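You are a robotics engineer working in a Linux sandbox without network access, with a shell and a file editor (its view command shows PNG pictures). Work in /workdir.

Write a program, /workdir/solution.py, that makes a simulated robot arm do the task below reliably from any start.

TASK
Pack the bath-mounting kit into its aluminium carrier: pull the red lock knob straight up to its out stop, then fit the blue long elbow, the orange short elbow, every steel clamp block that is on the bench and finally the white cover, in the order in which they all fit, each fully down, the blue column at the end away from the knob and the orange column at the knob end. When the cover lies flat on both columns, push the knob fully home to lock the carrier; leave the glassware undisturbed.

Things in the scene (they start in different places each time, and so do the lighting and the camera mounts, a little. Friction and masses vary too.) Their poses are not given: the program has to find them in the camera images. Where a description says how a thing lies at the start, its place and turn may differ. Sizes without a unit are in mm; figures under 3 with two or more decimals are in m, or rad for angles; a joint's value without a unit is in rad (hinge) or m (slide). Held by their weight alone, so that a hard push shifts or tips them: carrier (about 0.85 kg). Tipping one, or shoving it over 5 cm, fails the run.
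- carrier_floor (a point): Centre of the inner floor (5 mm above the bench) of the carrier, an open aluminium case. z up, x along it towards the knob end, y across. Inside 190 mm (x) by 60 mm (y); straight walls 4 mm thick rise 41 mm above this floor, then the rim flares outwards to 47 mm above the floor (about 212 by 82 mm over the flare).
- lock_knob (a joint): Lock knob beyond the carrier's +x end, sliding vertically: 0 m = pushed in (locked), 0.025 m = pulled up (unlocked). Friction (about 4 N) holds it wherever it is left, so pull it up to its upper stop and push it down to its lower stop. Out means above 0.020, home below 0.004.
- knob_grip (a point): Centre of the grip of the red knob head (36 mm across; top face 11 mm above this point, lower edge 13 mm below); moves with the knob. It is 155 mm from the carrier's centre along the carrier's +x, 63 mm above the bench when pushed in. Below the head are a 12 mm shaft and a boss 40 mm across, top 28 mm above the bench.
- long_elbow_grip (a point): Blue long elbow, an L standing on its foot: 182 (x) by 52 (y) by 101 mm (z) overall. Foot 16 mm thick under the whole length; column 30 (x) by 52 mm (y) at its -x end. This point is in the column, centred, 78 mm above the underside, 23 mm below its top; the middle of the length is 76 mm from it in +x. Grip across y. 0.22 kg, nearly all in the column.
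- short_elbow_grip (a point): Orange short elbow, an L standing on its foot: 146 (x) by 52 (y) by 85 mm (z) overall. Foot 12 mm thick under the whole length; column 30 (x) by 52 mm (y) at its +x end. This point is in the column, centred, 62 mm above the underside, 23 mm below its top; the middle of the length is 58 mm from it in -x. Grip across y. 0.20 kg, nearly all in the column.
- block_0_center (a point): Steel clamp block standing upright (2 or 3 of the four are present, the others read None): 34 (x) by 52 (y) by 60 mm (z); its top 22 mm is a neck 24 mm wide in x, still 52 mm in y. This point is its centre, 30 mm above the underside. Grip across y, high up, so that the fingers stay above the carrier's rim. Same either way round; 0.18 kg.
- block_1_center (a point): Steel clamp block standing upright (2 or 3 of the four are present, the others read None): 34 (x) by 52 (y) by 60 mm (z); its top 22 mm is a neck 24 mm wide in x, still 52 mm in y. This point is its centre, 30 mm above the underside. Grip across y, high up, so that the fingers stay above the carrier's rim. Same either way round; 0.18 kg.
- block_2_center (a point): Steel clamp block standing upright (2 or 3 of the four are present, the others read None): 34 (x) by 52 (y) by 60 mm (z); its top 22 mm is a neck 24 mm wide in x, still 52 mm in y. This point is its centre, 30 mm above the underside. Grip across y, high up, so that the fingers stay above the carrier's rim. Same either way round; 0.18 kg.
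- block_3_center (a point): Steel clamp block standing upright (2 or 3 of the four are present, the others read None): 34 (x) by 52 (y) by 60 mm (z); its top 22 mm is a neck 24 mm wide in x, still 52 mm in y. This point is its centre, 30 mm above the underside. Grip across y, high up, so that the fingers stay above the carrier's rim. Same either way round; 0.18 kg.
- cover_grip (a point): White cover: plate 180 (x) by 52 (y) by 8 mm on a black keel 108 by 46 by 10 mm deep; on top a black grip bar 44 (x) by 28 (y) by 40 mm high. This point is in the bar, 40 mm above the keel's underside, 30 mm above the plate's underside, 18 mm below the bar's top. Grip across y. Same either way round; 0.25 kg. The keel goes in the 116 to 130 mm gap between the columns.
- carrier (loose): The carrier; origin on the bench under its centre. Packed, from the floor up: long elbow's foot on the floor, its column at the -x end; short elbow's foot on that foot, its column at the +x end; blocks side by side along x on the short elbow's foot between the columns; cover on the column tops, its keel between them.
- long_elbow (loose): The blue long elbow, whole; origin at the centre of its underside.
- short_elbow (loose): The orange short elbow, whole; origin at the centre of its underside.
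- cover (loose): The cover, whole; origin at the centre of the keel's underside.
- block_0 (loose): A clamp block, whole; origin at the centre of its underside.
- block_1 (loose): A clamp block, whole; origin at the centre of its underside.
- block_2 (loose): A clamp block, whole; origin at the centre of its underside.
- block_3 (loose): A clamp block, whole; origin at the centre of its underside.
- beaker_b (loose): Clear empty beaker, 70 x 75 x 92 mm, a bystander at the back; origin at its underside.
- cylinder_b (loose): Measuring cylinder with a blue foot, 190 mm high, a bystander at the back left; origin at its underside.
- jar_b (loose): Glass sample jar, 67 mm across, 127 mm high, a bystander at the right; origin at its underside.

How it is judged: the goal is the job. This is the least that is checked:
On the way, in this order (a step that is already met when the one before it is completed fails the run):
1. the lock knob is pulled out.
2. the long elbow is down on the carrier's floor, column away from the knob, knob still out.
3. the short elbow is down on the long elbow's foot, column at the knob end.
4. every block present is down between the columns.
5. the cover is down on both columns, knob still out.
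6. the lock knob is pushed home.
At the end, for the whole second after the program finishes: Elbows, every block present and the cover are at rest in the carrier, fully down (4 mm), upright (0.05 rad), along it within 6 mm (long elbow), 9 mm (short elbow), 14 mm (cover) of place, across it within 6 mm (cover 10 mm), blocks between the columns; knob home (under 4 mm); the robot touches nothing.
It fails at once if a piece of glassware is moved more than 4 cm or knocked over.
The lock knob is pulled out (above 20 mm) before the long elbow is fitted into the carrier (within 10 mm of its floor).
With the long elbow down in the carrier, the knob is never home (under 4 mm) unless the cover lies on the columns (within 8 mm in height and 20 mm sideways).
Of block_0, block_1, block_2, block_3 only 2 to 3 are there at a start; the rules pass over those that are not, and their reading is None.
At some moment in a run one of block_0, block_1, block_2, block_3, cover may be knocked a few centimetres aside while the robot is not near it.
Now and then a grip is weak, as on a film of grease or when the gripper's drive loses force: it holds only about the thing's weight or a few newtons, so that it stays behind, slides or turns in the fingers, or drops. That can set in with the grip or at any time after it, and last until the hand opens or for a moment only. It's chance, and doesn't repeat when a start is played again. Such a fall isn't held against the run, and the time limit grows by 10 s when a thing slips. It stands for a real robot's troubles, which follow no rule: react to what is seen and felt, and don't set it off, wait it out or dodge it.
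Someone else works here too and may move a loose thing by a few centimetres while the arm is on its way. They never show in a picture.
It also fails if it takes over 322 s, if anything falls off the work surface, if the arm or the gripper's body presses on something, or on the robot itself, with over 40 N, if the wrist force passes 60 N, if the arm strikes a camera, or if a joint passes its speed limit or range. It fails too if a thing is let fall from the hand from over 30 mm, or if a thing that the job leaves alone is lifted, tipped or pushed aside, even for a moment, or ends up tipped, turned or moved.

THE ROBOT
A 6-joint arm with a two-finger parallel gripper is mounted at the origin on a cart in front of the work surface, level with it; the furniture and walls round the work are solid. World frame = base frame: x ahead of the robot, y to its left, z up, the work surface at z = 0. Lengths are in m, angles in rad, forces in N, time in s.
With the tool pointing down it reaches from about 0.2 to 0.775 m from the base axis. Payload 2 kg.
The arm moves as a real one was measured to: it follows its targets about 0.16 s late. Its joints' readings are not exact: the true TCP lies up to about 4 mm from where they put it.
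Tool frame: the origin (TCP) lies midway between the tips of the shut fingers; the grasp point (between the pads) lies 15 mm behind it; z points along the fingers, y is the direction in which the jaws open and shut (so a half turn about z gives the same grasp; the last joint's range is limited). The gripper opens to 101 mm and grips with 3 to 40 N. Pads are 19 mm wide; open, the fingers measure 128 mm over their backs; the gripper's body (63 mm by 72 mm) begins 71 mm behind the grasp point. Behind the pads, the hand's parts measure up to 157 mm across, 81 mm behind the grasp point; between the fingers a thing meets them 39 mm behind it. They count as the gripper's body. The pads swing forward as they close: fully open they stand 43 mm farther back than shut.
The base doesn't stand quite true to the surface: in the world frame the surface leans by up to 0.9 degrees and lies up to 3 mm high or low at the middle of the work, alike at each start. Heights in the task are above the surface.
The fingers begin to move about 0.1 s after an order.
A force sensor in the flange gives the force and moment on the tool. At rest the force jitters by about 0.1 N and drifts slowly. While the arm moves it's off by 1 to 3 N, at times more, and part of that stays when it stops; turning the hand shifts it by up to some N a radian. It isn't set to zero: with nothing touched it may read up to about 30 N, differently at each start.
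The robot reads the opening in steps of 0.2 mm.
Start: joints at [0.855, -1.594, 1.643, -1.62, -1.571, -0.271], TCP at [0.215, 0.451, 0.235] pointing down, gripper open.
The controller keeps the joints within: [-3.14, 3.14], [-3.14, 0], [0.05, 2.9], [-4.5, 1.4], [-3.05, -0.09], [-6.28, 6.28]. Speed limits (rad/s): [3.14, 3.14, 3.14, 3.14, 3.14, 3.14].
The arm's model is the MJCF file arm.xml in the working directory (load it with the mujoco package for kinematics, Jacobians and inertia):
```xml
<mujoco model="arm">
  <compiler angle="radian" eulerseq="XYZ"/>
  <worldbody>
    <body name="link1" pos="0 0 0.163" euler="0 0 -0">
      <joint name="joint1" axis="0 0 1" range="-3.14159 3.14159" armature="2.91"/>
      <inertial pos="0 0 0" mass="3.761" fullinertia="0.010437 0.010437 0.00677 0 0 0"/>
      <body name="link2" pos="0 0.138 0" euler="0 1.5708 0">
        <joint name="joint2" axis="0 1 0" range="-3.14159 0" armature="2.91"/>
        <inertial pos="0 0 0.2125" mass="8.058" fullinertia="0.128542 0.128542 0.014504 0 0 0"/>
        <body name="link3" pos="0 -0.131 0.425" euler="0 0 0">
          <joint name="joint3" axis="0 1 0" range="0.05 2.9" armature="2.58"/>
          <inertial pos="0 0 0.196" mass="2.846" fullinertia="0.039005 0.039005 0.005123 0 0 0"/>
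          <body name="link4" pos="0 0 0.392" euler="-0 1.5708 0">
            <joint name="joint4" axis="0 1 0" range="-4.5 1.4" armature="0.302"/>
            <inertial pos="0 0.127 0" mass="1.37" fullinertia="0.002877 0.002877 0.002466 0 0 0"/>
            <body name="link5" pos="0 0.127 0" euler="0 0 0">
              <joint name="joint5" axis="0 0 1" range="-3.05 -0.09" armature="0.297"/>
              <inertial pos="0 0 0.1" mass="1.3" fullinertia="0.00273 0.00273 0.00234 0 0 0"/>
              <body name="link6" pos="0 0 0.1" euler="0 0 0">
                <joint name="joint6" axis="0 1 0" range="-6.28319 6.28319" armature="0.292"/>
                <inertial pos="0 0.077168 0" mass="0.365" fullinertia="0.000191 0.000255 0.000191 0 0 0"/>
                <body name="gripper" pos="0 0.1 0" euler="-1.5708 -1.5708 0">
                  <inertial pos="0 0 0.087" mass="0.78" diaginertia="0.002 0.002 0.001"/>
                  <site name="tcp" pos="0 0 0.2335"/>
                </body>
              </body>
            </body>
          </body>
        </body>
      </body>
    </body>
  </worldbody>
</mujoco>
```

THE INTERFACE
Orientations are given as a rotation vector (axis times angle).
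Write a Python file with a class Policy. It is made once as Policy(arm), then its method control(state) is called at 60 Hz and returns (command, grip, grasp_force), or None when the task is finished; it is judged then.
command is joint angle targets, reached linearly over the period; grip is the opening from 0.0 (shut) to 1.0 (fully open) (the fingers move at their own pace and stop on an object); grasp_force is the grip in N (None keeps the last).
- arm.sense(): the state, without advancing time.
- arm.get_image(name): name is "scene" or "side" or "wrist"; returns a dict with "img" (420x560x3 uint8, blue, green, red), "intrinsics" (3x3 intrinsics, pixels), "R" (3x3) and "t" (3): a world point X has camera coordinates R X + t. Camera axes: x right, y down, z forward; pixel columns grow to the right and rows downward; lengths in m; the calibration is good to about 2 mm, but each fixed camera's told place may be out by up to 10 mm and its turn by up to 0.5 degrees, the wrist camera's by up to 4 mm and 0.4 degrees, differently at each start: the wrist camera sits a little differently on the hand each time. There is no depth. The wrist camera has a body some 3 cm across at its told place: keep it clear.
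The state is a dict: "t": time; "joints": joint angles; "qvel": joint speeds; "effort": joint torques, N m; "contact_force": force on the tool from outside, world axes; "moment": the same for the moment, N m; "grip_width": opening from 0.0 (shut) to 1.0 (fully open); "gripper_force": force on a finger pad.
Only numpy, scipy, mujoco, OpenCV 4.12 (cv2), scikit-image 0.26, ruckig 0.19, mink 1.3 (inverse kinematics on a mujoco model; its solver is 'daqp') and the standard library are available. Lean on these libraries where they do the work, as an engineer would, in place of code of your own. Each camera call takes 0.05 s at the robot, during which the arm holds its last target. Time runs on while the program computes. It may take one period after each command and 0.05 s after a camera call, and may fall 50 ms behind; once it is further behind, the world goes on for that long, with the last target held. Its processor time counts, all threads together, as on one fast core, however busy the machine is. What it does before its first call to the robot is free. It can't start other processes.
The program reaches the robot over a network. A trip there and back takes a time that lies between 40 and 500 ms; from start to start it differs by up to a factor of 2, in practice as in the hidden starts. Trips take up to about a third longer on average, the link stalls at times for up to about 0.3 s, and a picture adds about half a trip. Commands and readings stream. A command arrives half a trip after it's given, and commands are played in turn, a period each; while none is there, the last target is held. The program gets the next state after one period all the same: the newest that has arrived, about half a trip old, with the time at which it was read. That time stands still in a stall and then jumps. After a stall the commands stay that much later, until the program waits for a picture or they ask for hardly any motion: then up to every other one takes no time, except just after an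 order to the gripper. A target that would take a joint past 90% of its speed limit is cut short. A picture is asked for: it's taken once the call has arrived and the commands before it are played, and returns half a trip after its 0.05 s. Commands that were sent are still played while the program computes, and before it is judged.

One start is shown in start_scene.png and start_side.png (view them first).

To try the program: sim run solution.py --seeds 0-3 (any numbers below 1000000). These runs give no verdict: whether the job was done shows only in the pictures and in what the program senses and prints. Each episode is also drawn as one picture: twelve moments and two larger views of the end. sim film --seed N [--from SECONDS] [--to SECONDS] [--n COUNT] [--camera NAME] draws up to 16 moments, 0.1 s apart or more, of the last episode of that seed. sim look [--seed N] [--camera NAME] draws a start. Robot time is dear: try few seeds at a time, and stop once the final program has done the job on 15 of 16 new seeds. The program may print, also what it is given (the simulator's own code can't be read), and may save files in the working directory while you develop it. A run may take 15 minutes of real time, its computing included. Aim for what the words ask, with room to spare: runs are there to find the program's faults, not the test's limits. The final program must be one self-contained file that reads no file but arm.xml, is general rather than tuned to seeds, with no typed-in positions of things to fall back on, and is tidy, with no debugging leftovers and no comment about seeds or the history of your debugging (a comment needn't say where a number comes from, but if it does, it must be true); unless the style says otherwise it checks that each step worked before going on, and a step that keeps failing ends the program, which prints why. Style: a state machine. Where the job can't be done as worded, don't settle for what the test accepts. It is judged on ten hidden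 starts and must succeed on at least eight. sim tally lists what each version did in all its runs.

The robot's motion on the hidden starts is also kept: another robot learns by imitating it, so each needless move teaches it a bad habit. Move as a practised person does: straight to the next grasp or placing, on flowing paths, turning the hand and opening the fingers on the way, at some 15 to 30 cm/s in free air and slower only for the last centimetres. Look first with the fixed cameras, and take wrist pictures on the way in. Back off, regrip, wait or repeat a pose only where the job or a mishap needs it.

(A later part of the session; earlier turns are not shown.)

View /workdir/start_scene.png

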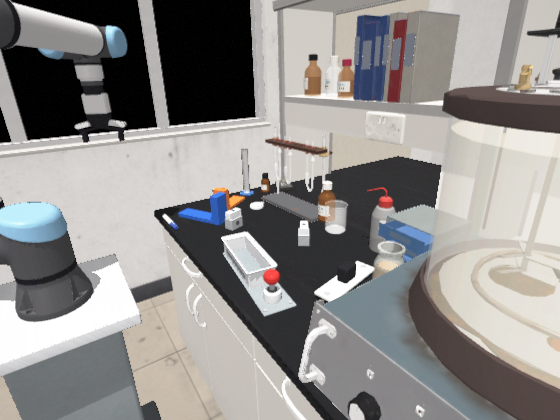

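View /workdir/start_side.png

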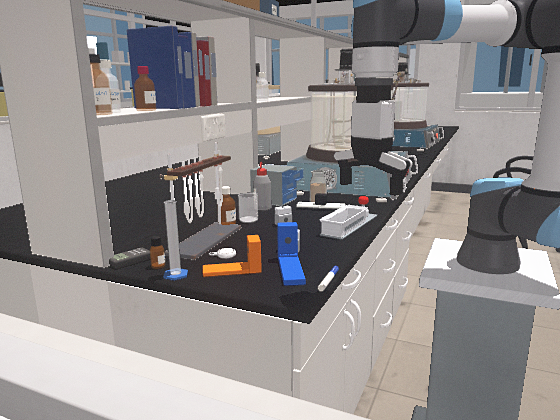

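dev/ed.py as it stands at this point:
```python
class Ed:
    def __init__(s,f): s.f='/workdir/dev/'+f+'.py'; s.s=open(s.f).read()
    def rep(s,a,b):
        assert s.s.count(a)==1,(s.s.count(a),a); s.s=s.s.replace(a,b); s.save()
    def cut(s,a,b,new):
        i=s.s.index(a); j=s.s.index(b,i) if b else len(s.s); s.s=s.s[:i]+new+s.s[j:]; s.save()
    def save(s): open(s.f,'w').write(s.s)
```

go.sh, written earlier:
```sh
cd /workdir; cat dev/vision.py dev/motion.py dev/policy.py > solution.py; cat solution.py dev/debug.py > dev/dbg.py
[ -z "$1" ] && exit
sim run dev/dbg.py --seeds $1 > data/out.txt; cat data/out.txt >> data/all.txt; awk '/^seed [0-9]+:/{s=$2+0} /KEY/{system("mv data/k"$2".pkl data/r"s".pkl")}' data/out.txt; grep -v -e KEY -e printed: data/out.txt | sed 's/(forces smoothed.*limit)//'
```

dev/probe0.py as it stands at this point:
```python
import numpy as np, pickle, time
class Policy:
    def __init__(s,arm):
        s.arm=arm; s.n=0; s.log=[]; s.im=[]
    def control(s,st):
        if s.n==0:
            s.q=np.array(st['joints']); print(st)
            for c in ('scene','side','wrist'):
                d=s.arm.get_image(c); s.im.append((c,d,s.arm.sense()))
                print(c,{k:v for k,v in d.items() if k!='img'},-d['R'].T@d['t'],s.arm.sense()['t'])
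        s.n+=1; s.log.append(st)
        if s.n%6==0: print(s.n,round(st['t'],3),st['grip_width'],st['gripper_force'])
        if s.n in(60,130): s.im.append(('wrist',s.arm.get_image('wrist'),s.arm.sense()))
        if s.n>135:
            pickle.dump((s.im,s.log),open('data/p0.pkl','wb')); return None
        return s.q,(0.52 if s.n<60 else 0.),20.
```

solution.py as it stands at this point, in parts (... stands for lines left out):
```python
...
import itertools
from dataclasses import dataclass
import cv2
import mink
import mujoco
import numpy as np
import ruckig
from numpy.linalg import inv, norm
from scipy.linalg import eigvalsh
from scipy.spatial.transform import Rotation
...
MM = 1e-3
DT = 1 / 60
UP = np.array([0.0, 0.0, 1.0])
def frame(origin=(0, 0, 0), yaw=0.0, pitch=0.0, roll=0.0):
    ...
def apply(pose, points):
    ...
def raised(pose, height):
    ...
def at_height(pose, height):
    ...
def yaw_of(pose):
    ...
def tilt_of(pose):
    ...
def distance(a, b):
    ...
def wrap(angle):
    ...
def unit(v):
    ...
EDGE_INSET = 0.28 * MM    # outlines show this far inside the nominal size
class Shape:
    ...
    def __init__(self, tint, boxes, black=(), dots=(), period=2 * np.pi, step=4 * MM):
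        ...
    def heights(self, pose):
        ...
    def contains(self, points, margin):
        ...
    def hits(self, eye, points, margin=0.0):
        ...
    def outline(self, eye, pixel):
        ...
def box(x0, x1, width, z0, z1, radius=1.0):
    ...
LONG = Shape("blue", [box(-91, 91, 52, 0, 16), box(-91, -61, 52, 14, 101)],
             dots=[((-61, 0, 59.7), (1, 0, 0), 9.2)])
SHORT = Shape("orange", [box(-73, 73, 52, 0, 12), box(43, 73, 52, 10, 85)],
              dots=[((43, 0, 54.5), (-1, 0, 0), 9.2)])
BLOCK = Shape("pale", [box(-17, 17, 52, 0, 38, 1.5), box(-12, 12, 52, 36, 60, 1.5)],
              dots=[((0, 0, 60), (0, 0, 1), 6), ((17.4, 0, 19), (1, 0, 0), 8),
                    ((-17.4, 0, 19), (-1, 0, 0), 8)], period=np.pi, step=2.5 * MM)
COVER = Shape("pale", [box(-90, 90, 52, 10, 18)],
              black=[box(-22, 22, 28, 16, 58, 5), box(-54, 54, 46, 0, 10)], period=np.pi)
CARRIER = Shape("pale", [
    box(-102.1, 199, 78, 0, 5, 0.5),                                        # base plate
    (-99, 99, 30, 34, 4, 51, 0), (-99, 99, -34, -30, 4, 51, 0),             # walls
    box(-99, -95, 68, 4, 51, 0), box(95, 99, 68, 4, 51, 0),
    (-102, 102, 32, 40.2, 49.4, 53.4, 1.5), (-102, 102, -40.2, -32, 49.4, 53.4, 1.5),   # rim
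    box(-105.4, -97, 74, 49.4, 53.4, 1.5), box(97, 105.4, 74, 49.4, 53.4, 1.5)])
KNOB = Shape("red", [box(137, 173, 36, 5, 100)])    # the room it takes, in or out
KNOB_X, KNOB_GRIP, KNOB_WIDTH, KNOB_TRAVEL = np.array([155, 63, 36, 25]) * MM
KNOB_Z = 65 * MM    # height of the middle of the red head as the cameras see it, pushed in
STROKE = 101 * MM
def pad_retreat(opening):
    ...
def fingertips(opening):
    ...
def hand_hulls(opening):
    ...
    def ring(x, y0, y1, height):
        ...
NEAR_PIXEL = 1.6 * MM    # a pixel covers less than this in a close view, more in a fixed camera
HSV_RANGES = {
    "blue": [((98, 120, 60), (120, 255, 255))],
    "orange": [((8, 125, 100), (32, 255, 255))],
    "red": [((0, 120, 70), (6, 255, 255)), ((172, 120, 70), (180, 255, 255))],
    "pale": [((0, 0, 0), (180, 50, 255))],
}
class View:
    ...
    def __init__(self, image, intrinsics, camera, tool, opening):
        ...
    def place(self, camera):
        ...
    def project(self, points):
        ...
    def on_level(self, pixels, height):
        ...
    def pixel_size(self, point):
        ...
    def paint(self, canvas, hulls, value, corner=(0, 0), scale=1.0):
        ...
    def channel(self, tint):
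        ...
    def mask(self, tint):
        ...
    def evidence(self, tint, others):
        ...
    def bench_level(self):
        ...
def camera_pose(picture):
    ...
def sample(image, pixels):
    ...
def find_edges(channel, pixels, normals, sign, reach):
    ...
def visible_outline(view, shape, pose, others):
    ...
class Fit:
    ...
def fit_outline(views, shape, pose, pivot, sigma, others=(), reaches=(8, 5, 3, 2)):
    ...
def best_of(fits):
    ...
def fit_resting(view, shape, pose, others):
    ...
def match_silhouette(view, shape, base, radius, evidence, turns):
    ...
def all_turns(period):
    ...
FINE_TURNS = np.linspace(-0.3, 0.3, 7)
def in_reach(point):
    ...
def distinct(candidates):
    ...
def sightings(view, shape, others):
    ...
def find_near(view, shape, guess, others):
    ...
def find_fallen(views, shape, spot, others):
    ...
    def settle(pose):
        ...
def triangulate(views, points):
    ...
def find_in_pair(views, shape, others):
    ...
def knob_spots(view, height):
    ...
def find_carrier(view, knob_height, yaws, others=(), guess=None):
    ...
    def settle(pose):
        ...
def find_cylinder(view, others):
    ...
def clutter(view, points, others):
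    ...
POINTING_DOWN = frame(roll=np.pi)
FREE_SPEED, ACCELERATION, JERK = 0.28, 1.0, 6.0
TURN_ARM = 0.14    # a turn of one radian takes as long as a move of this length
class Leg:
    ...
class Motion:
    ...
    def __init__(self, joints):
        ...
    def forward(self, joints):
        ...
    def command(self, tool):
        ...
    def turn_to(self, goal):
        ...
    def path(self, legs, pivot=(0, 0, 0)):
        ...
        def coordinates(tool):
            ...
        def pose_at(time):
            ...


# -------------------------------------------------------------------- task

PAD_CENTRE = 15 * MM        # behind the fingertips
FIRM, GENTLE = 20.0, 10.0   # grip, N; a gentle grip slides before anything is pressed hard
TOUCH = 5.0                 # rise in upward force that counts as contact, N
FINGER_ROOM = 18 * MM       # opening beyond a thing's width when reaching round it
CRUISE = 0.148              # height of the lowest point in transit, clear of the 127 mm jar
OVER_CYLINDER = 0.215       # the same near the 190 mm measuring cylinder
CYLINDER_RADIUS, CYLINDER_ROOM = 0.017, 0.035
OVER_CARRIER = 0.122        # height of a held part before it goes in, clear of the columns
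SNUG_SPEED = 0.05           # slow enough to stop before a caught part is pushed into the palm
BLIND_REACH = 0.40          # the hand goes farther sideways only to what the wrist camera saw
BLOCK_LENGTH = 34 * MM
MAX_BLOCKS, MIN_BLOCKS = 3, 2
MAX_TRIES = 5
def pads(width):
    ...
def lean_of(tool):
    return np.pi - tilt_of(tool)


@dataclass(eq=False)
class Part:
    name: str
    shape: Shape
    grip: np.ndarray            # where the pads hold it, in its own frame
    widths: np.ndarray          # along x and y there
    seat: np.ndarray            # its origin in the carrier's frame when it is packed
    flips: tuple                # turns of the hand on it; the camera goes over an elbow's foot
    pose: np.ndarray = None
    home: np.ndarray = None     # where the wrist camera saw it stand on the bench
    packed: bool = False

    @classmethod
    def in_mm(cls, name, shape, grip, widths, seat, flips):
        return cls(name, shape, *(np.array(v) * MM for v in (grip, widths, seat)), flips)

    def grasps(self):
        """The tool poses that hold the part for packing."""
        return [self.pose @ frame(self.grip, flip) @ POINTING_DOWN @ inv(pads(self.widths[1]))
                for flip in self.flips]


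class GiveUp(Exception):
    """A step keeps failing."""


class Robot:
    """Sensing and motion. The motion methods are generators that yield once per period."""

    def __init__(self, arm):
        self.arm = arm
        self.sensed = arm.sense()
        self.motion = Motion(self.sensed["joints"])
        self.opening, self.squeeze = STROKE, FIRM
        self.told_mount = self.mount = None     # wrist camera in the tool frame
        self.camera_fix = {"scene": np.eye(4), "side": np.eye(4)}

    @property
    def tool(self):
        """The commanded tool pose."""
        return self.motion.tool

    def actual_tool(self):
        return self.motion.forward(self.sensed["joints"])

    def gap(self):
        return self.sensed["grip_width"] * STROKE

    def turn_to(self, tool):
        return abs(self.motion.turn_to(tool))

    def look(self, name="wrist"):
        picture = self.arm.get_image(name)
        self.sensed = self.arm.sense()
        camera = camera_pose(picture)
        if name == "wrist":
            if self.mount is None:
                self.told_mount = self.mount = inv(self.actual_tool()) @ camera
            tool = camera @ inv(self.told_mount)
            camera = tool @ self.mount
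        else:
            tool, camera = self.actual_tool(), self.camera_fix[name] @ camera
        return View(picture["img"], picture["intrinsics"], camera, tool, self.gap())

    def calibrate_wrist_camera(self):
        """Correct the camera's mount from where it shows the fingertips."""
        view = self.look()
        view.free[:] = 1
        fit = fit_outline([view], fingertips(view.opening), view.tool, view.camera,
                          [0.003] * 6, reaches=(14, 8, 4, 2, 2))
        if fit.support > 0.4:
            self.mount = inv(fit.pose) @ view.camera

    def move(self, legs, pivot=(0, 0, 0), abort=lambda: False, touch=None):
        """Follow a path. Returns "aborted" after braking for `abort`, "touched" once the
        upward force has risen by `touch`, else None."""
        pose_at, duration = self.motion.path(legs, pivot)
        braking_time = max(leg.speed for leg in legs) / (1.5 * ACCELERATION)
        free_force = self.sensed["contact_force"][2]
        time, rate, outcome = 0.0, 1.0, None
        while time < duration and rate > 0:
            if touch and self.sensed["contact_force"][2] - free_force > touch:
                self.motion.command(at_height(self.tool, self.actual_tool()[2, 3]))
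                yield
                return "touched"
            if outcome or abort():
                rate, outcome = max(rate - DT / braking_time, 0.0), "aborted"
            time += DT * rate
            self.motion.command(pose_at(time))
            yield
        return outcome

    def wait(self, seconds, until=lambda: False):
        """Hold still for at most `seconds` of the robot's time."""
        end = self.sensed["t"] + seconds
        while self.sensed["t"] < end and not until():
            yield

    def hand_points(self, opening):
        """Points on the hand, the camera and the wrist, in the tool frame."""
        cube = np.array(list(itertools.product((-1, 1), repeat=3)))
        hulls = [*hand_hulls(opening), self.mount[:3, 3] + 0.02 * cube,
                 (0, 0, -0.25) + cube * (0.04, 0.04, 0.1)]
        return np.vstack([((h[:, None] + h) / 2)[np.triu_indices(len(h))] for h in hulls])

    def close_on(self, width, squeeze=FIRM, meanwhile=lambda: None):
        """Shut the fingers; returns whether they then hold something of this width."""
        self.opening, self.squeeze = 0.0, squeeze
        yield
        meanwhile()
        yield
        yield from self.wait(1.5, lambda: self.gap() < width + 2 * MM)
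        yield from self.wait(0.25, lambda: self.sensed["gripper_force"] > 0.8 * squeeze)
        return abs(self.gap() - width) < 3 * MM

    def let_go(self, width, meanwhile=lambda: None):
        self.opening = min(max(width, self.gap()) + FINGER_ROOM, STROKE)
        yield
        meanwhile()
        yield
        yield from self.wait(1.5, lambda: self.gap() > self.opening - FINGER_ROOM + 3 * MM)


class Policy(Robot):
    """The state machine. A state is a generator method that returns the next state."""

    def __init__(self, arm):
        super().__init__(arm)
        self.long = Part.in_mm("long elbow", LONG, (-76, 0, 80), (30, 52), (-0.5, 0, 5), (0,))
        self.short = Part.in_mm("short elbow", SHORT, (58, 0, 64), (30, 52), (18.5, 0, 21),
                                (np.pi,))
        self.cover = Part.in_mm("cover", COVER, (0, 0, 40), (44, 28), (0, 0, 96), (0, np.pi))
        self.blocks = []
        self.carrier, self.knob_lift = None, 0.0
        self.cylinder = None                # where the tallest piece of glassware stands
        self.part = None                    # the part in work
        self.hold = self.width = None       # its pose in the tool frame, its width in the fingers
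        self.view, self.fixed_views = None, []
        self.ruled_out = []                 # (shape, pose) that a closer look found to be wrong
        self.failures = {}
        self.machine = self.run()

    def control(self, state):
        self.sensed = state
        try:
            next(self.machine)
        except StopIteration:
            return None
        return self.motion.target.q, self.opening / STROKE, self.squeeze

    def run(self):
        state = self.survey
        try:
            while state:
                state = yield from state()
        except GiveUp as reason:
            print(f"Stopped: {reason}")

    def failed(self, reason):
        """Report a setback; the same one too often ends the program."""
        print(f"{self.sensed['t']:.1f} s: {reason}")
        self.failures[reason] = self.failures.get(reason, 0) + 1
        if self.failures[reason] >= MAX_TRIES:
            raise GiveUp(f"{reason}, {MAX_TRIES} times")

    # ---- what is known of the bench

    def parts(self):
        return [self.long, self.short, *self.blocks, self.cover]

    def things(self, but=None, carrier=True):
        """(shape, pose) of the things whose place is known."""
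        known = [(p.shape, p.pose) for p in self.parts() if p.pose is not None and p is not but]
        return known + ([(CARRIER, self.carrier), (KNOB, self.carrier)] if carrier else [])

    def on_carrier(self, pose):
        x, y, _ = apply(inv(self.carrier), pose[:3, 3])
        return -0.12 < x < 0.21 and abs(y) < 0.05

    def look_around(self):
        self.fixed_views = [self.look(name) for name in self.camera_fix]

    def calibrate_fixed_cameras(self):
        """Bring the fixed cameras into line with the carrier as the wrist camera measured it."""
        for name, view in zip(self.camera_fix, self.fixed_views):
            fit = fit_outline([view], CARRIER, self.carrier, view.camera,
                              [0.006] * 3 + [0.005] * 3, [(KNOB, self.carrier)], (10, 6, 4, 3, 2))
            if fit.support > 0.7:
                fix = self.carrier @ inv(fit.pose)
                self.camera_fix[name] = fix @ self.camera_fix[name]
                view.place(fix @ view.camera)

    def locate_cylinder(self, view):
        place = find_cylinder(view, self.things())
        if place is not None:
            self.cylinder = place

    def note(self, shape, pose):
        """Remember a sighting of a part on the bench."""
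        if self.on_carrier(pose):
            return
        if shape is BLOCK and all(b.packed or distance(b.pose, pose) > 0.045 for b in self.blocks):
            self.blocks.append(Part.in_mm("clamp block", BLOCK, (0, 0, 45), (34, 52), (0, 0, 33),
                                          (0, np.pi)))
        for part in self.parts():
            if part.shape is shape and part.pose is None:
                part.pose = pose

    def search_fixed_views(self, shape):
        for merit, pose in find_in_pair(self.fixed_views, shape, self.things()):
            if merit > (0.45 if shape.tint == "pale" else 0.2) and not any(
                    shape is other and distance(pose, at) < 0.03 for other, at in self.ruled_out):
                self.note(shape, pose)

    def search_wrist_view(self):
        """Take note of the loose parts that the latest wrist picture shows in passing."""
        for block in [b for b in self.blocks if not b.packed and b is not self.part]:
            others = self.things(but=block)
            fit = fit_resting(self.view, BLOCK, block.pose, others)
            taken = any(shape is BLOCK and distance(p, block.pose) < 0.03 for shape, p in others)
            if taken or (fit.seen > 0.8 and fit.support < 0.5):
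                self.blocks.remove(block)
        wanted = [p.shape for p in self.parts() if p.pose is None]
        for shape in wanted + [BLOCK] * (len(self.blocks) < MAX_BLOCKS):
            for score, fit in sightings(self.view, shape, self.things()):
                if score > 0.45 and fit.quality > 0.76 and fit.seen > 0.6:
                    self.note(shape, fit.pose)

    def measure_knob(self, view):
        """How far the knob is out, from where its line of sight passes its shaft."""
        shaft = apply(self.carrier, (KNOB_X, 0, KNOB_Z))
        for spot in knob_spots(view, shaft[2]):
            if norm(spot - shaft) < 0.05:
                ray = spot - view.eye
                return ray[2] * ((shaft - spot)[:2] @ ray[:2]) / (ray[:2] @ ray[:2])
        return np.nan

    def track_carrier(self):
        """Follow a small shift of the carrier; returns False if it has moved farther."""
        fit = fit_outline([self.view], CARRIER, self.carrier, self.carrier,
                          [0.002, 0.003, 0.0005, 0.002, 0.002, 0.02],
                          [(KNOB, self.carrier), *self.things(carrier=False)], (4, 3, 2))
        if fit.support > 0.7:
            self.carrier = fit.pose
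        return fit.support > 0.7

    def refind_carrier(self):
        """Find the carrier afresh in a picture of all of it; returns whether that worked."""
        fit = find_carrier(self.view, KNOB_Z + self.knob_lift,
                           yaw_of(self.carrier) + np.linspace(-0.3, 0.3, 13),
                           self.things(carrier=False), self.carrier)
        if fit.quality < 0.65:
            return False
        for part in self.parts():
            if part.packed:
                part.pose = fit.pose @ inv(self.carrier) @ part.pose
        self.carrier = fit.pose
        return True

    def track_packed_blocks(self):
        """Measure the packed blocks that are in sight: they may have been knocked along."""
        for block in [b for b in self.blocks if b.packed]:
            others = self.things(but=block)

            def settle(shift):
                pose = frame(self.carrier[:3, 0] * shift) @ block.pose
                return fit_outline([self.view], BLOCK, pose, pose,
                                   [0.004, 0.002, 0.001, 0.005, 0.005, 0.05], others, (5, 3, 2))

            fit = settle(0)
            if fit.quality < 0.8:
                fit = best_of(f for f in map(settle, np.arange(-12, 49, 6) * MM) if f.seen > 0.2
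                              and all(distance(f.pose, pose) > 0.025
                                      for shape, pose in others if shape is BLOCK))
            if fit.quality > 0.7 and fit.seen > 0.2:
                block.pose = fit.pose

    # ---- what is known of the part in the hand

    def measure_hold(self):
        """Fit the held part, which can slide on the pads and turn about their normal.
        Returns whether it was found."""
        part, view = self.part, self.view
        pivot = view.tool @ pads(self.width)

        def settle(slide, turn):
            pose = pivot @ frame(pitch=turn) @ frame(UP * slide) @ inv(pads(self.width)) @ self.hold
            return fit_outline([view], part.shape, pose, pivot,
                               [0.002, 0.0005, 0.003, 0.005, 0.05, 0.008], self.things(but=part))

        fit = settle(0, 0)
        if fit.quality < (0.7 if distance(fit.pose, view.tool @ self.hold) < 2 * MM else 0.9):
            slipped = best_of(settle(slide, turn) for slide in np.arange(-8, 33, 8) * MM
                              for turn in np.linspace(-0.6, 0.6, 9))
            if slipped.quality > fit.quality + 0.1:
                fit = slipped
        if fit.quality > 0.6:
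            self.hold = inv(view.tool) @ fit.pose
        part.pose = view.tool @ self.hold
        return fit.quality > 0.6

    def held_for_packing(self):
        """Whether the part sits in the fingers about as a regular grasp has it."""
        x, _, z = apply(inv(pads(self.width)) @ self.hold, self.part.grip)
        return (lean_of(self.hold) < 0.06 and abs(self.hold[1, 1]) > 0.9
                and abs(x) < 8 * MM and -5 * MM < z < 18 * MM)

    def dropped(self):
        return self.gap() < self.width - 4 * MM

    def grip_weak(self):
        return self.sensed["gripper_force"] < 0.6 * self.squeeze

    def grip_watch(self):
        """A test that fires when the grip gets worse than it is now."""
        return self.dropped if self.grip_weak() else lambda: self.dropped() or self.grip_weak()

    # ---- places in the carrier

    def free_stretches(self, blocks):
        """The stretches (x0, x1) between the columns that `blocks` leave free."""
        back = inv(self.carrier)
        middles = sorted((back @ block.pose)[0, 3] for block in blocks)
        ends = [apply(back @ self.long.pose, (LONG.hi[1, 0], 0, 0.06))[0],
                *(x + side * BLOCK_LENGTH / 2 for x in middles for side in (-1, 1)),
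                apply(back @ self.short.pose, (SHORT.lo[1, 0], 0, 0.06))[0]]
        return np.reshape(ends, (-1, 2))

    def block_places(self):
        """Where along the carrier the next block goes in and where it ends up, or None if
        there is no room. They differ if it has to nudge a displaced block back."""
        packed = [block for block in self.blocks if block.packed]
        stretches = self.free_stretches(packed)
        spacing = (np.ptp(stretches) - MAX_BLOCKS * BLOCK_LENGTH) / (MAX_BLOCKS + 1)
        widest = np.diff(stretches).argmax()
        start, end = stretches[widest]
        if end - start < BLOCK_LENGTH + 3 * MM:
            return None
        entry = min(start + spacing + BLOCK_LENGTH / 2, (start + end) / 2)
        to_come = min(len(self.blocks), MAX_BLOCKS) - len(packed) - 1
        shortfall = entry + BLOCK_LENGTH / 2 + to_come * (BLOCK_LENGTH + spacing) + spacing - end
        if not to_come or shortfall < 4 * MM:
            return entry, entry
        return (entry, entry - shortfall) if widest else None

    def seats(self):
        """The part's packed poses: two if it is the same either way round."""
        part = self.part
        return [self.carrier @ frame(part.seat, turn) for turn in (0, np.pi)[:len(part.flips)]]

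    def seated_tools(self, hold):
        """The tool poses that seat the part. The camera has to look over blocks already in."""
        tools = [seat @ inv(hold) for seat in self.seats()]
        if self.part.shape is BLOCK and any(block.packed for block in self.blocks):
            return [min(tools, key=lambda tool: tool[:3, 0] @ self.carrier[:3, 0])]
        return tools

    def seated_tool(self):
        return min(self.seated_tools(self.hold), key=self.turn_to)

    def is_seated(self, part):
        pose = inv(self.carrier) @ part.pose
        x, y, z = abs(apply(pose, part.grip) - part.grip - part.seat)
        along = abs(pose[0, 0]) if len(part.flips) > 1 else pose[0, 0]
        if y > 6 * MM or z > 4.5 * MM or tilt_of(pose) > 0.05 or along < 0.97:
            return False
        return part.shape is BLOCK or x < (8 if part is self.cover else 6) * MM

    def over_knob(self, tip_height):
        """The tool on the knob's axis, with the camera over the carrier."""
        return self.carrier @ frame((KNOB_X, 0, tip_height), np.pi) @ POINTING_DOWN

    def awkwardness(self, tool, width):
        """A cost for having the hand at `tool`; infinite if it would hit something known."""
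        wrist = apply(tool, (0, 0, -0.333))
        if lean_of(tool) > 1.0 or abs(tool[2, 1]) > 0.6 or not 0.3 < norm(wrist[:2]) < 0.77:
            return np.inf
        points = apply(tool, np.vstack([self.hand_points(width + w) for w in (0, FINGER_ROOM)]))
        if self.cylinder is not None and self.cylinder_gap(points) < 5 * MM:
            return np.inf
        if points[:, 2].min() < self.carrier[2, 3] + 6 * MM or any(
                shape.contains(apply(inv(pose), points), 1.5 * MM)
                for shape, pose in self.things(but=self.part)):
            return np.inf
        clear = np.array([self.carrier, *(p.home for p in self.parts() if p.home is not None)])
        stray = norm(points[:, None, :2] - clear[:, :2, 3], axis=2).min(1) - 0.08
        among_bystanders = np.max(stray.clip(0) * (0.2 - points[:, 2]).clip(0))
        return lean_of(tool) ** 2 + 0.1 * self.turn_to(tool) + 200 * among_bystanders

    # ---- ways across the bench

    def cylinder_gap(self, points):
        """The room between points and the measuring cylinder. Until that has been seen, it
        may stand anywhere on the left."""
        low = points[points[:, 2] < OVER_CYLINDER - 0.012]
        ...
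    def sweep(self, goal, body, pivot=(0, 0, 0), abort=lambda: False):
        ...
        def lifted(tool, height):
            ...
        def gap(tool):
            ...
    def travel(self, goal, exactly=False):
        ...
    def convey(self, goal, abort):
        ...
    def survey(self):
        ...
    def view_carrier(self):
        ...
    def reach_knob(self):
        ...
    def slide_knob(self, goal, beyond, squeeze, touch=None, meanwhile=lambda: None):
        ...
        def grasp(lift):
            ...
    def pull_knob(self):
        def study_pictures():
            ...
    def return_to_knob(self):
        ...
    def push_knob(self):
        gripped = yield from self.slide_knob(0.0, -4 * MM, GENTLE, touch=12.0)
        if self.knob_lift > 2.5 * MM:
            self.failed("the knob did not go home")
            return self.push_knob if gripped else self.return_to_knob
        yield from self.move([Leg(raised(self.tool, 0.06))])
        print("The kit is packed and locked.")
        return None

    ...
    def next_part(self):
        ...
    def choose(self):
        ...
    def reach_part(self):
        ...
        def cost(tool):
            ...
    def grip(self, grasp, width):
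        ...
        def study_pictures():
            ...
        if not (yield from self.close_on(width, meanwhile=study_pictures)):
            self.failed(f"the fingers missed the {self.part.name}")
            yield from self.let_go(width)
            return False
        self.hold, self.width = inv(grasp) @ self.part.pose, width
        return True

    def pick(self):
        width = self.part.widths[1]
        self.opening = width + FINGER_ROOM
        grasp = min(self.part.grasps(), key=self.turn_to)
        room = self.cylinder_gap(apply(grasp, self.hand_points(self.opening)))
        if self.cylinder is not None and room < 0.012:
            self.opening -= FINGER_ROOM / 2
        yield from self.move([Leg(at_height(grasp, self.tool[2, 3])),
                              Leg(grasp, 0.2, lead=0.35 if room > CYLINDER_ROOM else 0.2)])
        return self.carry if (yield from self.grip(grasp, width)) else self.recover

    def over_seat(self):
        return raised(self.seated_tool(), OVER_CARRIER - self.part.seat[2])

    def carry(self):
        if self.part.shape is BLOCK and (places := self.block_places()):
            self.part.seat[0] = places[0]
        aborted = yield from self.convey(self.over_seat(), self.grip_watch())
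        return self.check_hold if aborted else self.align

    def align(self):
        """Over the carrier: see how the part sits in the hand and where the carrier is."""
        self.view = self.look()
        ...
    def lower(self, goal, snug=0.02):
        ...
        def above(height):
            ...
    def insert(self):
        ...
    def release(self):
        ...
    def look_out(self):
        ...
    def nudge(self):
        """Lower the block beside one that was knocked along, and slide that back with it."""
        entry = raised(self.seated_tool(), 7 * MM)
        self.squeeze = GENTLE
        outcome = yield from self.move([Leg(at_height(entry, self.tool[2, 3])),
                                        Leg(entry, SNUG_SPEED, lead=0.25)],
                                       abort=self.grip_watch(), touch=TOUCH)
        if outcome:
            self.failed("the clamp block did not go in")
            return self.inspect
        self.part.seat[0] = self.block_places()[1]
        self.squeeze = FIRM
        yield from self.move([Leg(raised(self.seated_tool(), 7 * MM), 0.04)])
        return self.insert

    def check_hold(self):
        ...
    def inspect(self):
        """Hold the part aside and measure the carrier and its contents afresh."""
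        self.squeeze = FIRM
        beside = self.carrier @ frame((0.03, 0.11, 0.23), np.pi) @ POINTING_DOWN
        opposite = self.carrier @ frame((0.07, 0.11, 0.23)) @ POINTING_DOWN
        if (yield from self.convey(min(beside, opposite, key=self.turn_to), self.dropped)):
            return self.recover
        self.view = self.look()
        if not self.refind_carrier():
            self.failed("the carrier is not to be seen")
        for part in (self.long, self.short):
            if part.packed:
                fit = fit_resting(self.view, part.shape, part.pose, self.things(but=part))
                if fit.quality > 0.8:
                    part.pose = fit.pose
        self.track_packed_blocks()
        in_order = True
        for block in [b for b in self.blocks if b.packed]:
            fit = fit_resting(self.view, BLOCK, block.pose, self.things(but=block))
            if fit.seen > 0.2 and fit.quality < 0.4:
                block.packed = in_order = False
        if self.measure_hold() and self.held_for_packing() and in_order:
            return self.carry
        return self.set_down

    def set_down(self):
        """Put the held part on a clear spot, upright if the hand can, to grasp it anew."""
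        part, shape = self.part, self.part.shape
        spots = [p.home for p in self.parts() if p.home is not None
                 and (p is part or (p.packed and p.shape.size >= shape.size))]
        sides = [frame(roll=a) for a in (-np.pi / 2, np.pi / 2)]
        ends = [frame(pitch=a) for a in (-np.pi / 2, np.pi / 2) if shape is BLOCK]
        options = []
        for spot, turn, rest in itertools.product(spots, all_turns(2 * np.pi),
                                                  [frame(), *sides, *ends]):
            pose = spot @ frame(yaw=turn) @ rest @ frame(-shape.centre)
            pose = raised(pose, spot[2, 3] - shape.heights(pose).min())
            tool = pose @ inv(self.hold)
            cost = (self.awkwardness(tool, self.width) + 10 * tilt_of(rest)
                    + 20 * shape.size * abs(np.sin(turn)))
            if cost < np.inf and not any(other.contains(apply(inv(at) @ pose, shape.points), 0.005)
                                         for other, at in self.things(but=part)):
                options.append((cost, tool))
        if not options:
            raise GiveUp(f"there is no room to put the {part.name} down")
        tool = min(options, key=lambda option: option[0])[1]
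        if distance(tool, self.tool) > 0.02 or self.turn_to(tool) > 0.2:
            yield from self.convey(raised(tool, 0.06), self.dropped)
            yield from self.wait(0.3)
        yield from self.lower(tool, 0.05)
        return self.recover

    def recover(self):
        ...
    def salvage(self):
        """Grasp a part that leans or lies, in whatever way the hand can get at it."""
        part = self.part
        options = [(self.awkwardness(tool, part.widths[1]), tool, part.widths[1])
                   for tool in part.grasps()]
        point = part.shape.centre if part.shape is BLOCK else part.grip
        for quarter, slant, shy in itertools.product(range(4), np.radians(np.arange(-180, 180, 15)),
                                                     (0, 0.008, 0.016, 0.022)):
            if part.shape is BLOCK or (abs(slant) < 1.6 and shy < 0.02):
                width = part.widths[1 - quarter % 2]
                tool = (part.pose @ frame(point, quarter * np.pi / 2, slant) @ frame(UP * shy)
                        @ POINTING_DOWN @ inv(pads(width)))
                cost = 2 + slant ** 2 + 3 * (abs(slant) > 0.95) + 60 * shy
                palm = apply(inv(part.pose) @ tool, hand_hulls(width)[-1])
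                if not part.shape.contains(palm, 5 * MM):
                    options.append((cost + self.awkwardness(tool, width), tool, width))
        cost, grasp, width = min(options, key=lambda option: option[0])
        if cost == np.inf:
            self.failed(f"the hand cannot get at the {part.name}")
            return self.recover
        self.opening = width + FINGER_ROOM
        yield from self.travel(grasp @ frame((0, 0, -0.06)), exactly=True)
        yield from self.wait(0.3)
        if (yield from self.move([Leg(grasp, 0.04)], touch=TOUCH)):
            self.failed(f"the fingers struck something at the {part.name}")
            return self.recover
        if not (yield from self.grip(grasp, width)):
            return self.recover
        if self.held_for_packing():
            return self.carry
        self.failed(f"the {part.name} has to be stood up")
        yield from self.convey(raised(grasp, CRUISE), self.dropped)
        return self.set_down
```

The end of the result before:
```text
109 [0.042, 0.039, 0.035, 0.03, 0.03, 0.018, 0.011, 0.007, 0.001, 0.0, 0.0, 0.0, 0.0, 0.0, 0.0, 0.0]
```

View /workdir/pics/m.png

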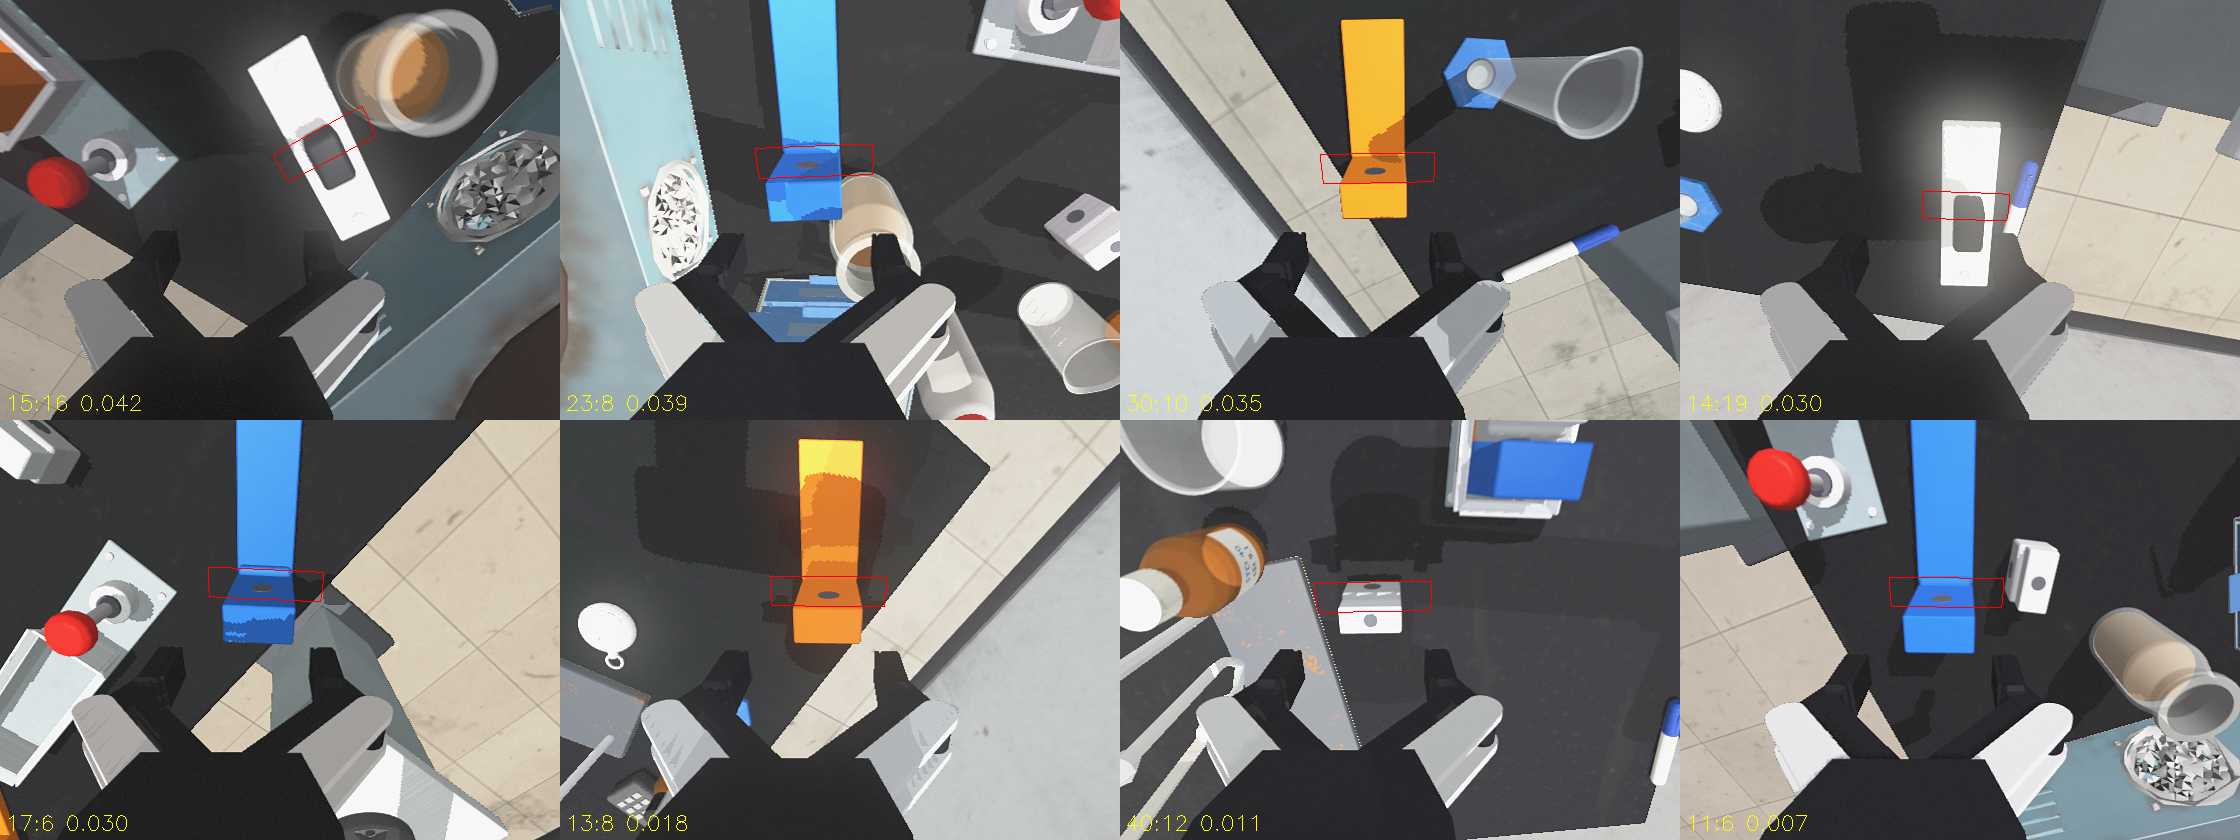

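```bash
cd /workdir/dev; python - <<'E'
from ed import Ed
p=Ed('policy')
p.cut("    def grasps(self)","class GiveUp",'''    def grasps(self):
        """The tool poses that hold the part across y."""
        return [self.pose @ frame(self.grip, flip) @ POINTING_DOWN @ inv(pads(self.widths[1]))
                for flip in self.flips]

    def cross_grasps(self):
        """The tool poses that hold it across x; a block is then held below its neck."""
        point = self.shape.centre if self.shape is BLOCK else self.grip
        return [self.pose @ frame(point, turn) @ POINTING_DOWN @ inv(pads(self.widths[0]))
                for turn in (-np.pi / 2, np.pi / 2)]


''')
p.rep("FINGER_ROOM = 18","FINGER_ROOM = 16")
p.cut("    def awkwardness","    # ---- ways across",'''    def collides(self, points):
        """Whether points of the hand are in the bench or in a known thing other than the part."""
        return (points[:, 2].min() < self.carrier[2, 3] + 6 * MM
                or (self.cylinder is not None and self.cylinder_gap(points) < 0)
                or any(shape.contains(apply(inv(pose), points), 1.5 * MM)
                       for shape, pose in self.things(but=self.part)))

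    def crowding(self, grasp, width):
        """How little room the fingers have at a grasp: 0 if it is free, 1 if it is blocked."""
        if self.collides(apply(grasp, self.hand_points(width + FINGER_ROOM))):
            return 1.0
        span = width / 2 + 0.032
        under = apply(grasp, np.mgrid[-0.015:0.016:0.002, -span:span:0.002, 0:1].reshape(3, -1).T)
        under[:, 2] = self.part.pose[2, 3]
        return clutter(self.view, under, self.things())

    def awkwardness(self, tool, width):
        """A cost for having the hand at `tool`; infinite if it can't be there."""
        wrist = apply(tool, (0, 0, -0.333))
        if lean_of(tool) > 1.0 or abs(tool[2, 1]) > 0.6 or not 0.3 < norm(wrist[:2]) < 0.77:
            return np.inf
        points = apply(tool, np.vstack([self.hand_points(width + w) for w in (0, FINGER_ROOM)]))
        if self.collides(points):
            return np.inf
        clear = np.array([self.carrier, *(p.home for p in self.parts() if p.home is not None)])
        stray = norm(points[:, None, :2] - clear[:, :2, 3], axis=2).min(1) - 0.08
        among_bystanders = np.max(stray.clip(0) * (0.2 - points[:, 2]).clip(0))
        return lean_of(tool) ** 2 + 0.1 * self.turn_to(tool) + 200 * among_bystanders

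''')
p.cut("    def pick(self)","    def over_seat",'''    def pick(self):
        part = self.part
        grasp, width = min(part.grasps(), key=self.turn_to), part.widths[1]
        crowding = self.crowding(grasp, width)
        if crowding > 0.06:
            across = min(part.cross_grasps(), key=lambda g: self.awkwardness(g, part.widths[0]))
            if self.crowding(across, part.widths[0]) < crowding / 2:
                grasp, width = across, part.widths[0]
        near_cylinder = self.cylinder_gap(apply(grasp, self.hand_points(width))) < CYLINDER_ROOM
        tight = crowding > 0.02 or near_cylinder
        self.opening = width + (FINGER_ROOM / 2 if tight else FINGER_ROOM)
        descent = Leg(grasp, 0.1, lead=0.2) if tight else Leg(grasp, 0.2, lead=0.35)
        if (yield from self.move([Leg(at_height(grasp, self.tool[2, 3])), descent], touch=8.0)):
            self.failed(f"the fingers struck something at the {part.name}")
            return self.recover
        return self.carry if (yield from self.grip(grasp, width)) else self.recover

''')
p.rep('''        return (lean_of(self.hold) < 0.06 and abs(self.hold[1, 1]) > 0.9
                and abs(x) < 8 * MM and -5 * MM < z < 18 * MM)''','''        fingers_fit = self.part.shape is not BLOCK or abs(self.hold[1, 1]) > 0.9
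        return (fingers_fit and lean_of(self.hold) < 0.06
                and abs(x) < 8 * MM and -5 * MM < z < 18 * MM)''')
p.rep("    def carry(self):\n","    def carry(self):\n        if not self.held_for_packing():\n            return self.set_down\n")
p.cut("        if not (yield from self.grip(grasp, width)):\n            return self.recover\n        if self.held",None,"        return self.carry if (yield from self.grip(grasp, width)) else self.recover\n")
p.rep('''        if distance(tool, self.tool) > 0.02 or self.turn_to(tool) > 0.2:
            yield from self.convey(raised(tool, 0.06), self.dropped)
            yield from self.wait(0.3)
''','''        self.squeeze = FIRM
        yield from self.convey(raised(tool, 0.06), self.dropped)
''')
p.rep('''        part, shape = self.part, self.part.shape
''','''        part, shape = self.part, self.part.shape
        self.failed(f"the {part.name} has to be grasped anew")
''')
p.rep("self.knob_lift > 2.5 * MM","self.knob_lift > 3 * MM")
d=Ed('debug')
d.cut("    def control(s,st)",None,'''    def crowding(s,g,w):
        r=super().crowding(g,w)
        if r>.02: print('  crowding',s.part.name,round(r,3))
        if _MODE=='cross' and w==s.part.widths[1] and s.part.name not in s.done: s.done.append(s.part.name);return 1.
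        return r
    done=[];t0=None;dropat=None;rng=np.random.default_rng()
    def control(s,st):
        r=super().control(st);_L['log'].append((st,s.motion.tool,s.opening,s.nm))
        if _MODE.startswith('drop') and r:
            if s.nm=='carry' and s.part.name not in s.done:
                s.done.append(s.part.name)
                if s.part.name[:2] in _MODE: s.dropat=st['t']+s.rng.uniform(.8,2.8);print('  DROP',s.part.name,round(s.dropat,1))
            if s.dropat and s.dropat<st['t']<s.dropat+.3: r=(r[0],(s.width+.003)/STROKE,r[2])
        return r
''')
E
sed -i 's#> dev/dbg.py#> dev/dbg.py; echo "_MODE=\\"$2\\"" >> dev/dbg.py#' go.sh; bash go.sh 19 cross | grep -v drawn;  bash go.sh 20-22 "drop lo sh cl co" | grep -v drawn
```

```text
seed 19: ran (67.07 s, 3.37 s of it while the program computed)
  peaks : {'wrist_N': 23.15, 'joint_speed': 0.63}; upsets: ['cover knocked at 12.7 s']
      v7 hold long elbow 1.00 1.00 [-0.1  0.2 -3.5] [-0.1  0.1  0.1]
      v9 hold short elbow 1.00 1.00 [ 0.   0.1 -5.1] [-0.1  0.   0.7]
      carrier align [466.4 -28.8   3.8] [-98.3  -0.1   0.2]
    30.9 s: the clamp block has to be grasped anew
      34.3 v10 set_down -> recover [572.2  -1.7   6.6] [81.6  0.2  0.1]
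      not seated clamp block [-42.2 102.3   0.3] [179.7   0.1   0.2]
      34.9 v11 recover -> reach_part [573.7  -1.9   4.3] [81.3  0.2  0. ]
    The kit is packed and locked.
    k-1.2 k24.8 h1.00 c1.00 [lo -0.5] h1.00 c0.96 [sh -0.1] [cl -32.7] h1.00 c1.00 [cl -0.1] h0.98 c1.00 [cl -0.6] h0.87 c1.00 [co 0.5] c1.00 k23.1 k-1.0
1 run
seed 20: ran (25.97 s, 4.78 s of it while the program computed)
  peaks : {'wrist_N': 8.51, 'joint_speed': 0.43}; upsets: ['long_elbow was moved 26 mm at 1.9 s']
      DROP long elbow 14.2
    14.6 s: the grip on the long elbow gave way
      not seated long elbow [26.9  1.2 84.3] [ -0.3 -61.3   0.9]
      18.0 v10 recover -> salvage [ 511.5 -103.6   88.8] [-89.9 -61.8   1.3]
      24.2 v10 salvage -> carry [ 511.5 -103.6   88.8] [-89.9 -61.8   1.3]
    24.2 s: the long elbow has to be grasped anew
    Stopped there is no room to put the long elbow down
    k-2.9 k21.7 h1.00 c1.00 [lo -28.9]
seed 21: ran (43.78 s, 5.27 s of it while the program computed)
  peaks : {'wrist_N': 11.33, 'joint_speed': 0.58}; upsets: ['block_0 knocked at 41.7 s']
      DROP long elbow 11.9
    12.3 s: the grip on the long elbow gave way
      12.4 v6 check_hold -> recover [447.6 -86.1 147.6] [-86.   -0.3   0.2]
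    15.8 s: the long elbow is lost
      15.8 v9 recover -> choose False
    18.5 s: the next part is hidden from the fixed cameras
      23.1 v13 look_out -> choose None
    23.8 s: the next part is hidden from the fixed cameras
      29.4 v17 look_out -> choose None
    29.9 s: the next part is hidden from the fixed cameras
      35.4 v21 look_out -> choose None
    35.9 s: the next part is hidden from the fixed cameras
      41.4 v25 look_out -> choose None
    41.9 s: the next part is hidden from the fixed cameras
    Stopped the next part is hidden from the fixed cameras, 5 times
    k-1.0 k23.8
seed 22: stopped at 19.40 s: the arm or the gripper's body pressed on something with over 40 N (arm wrist2 on visc_stand_c1) (19.4 s, 4.5 s of it while the program computed)
  peaks : {'wrist_N': 10.25, 'joint_speed': 0.75}
      DROP long elbow 10.9
    11.3 s: the grip on the long elbow gave way
      11.4 v6 check_hold -> recover [448.4 303.4 146.5] [64.  -0.  -0.3]
      not seated long elbow [-202.    46.9   25.3] [161.1   0.2  89. ]
      14.6 v9 recover -> salvage [453.1 264.3  25.4] [74.7  0.5 88.8]
3 run
```

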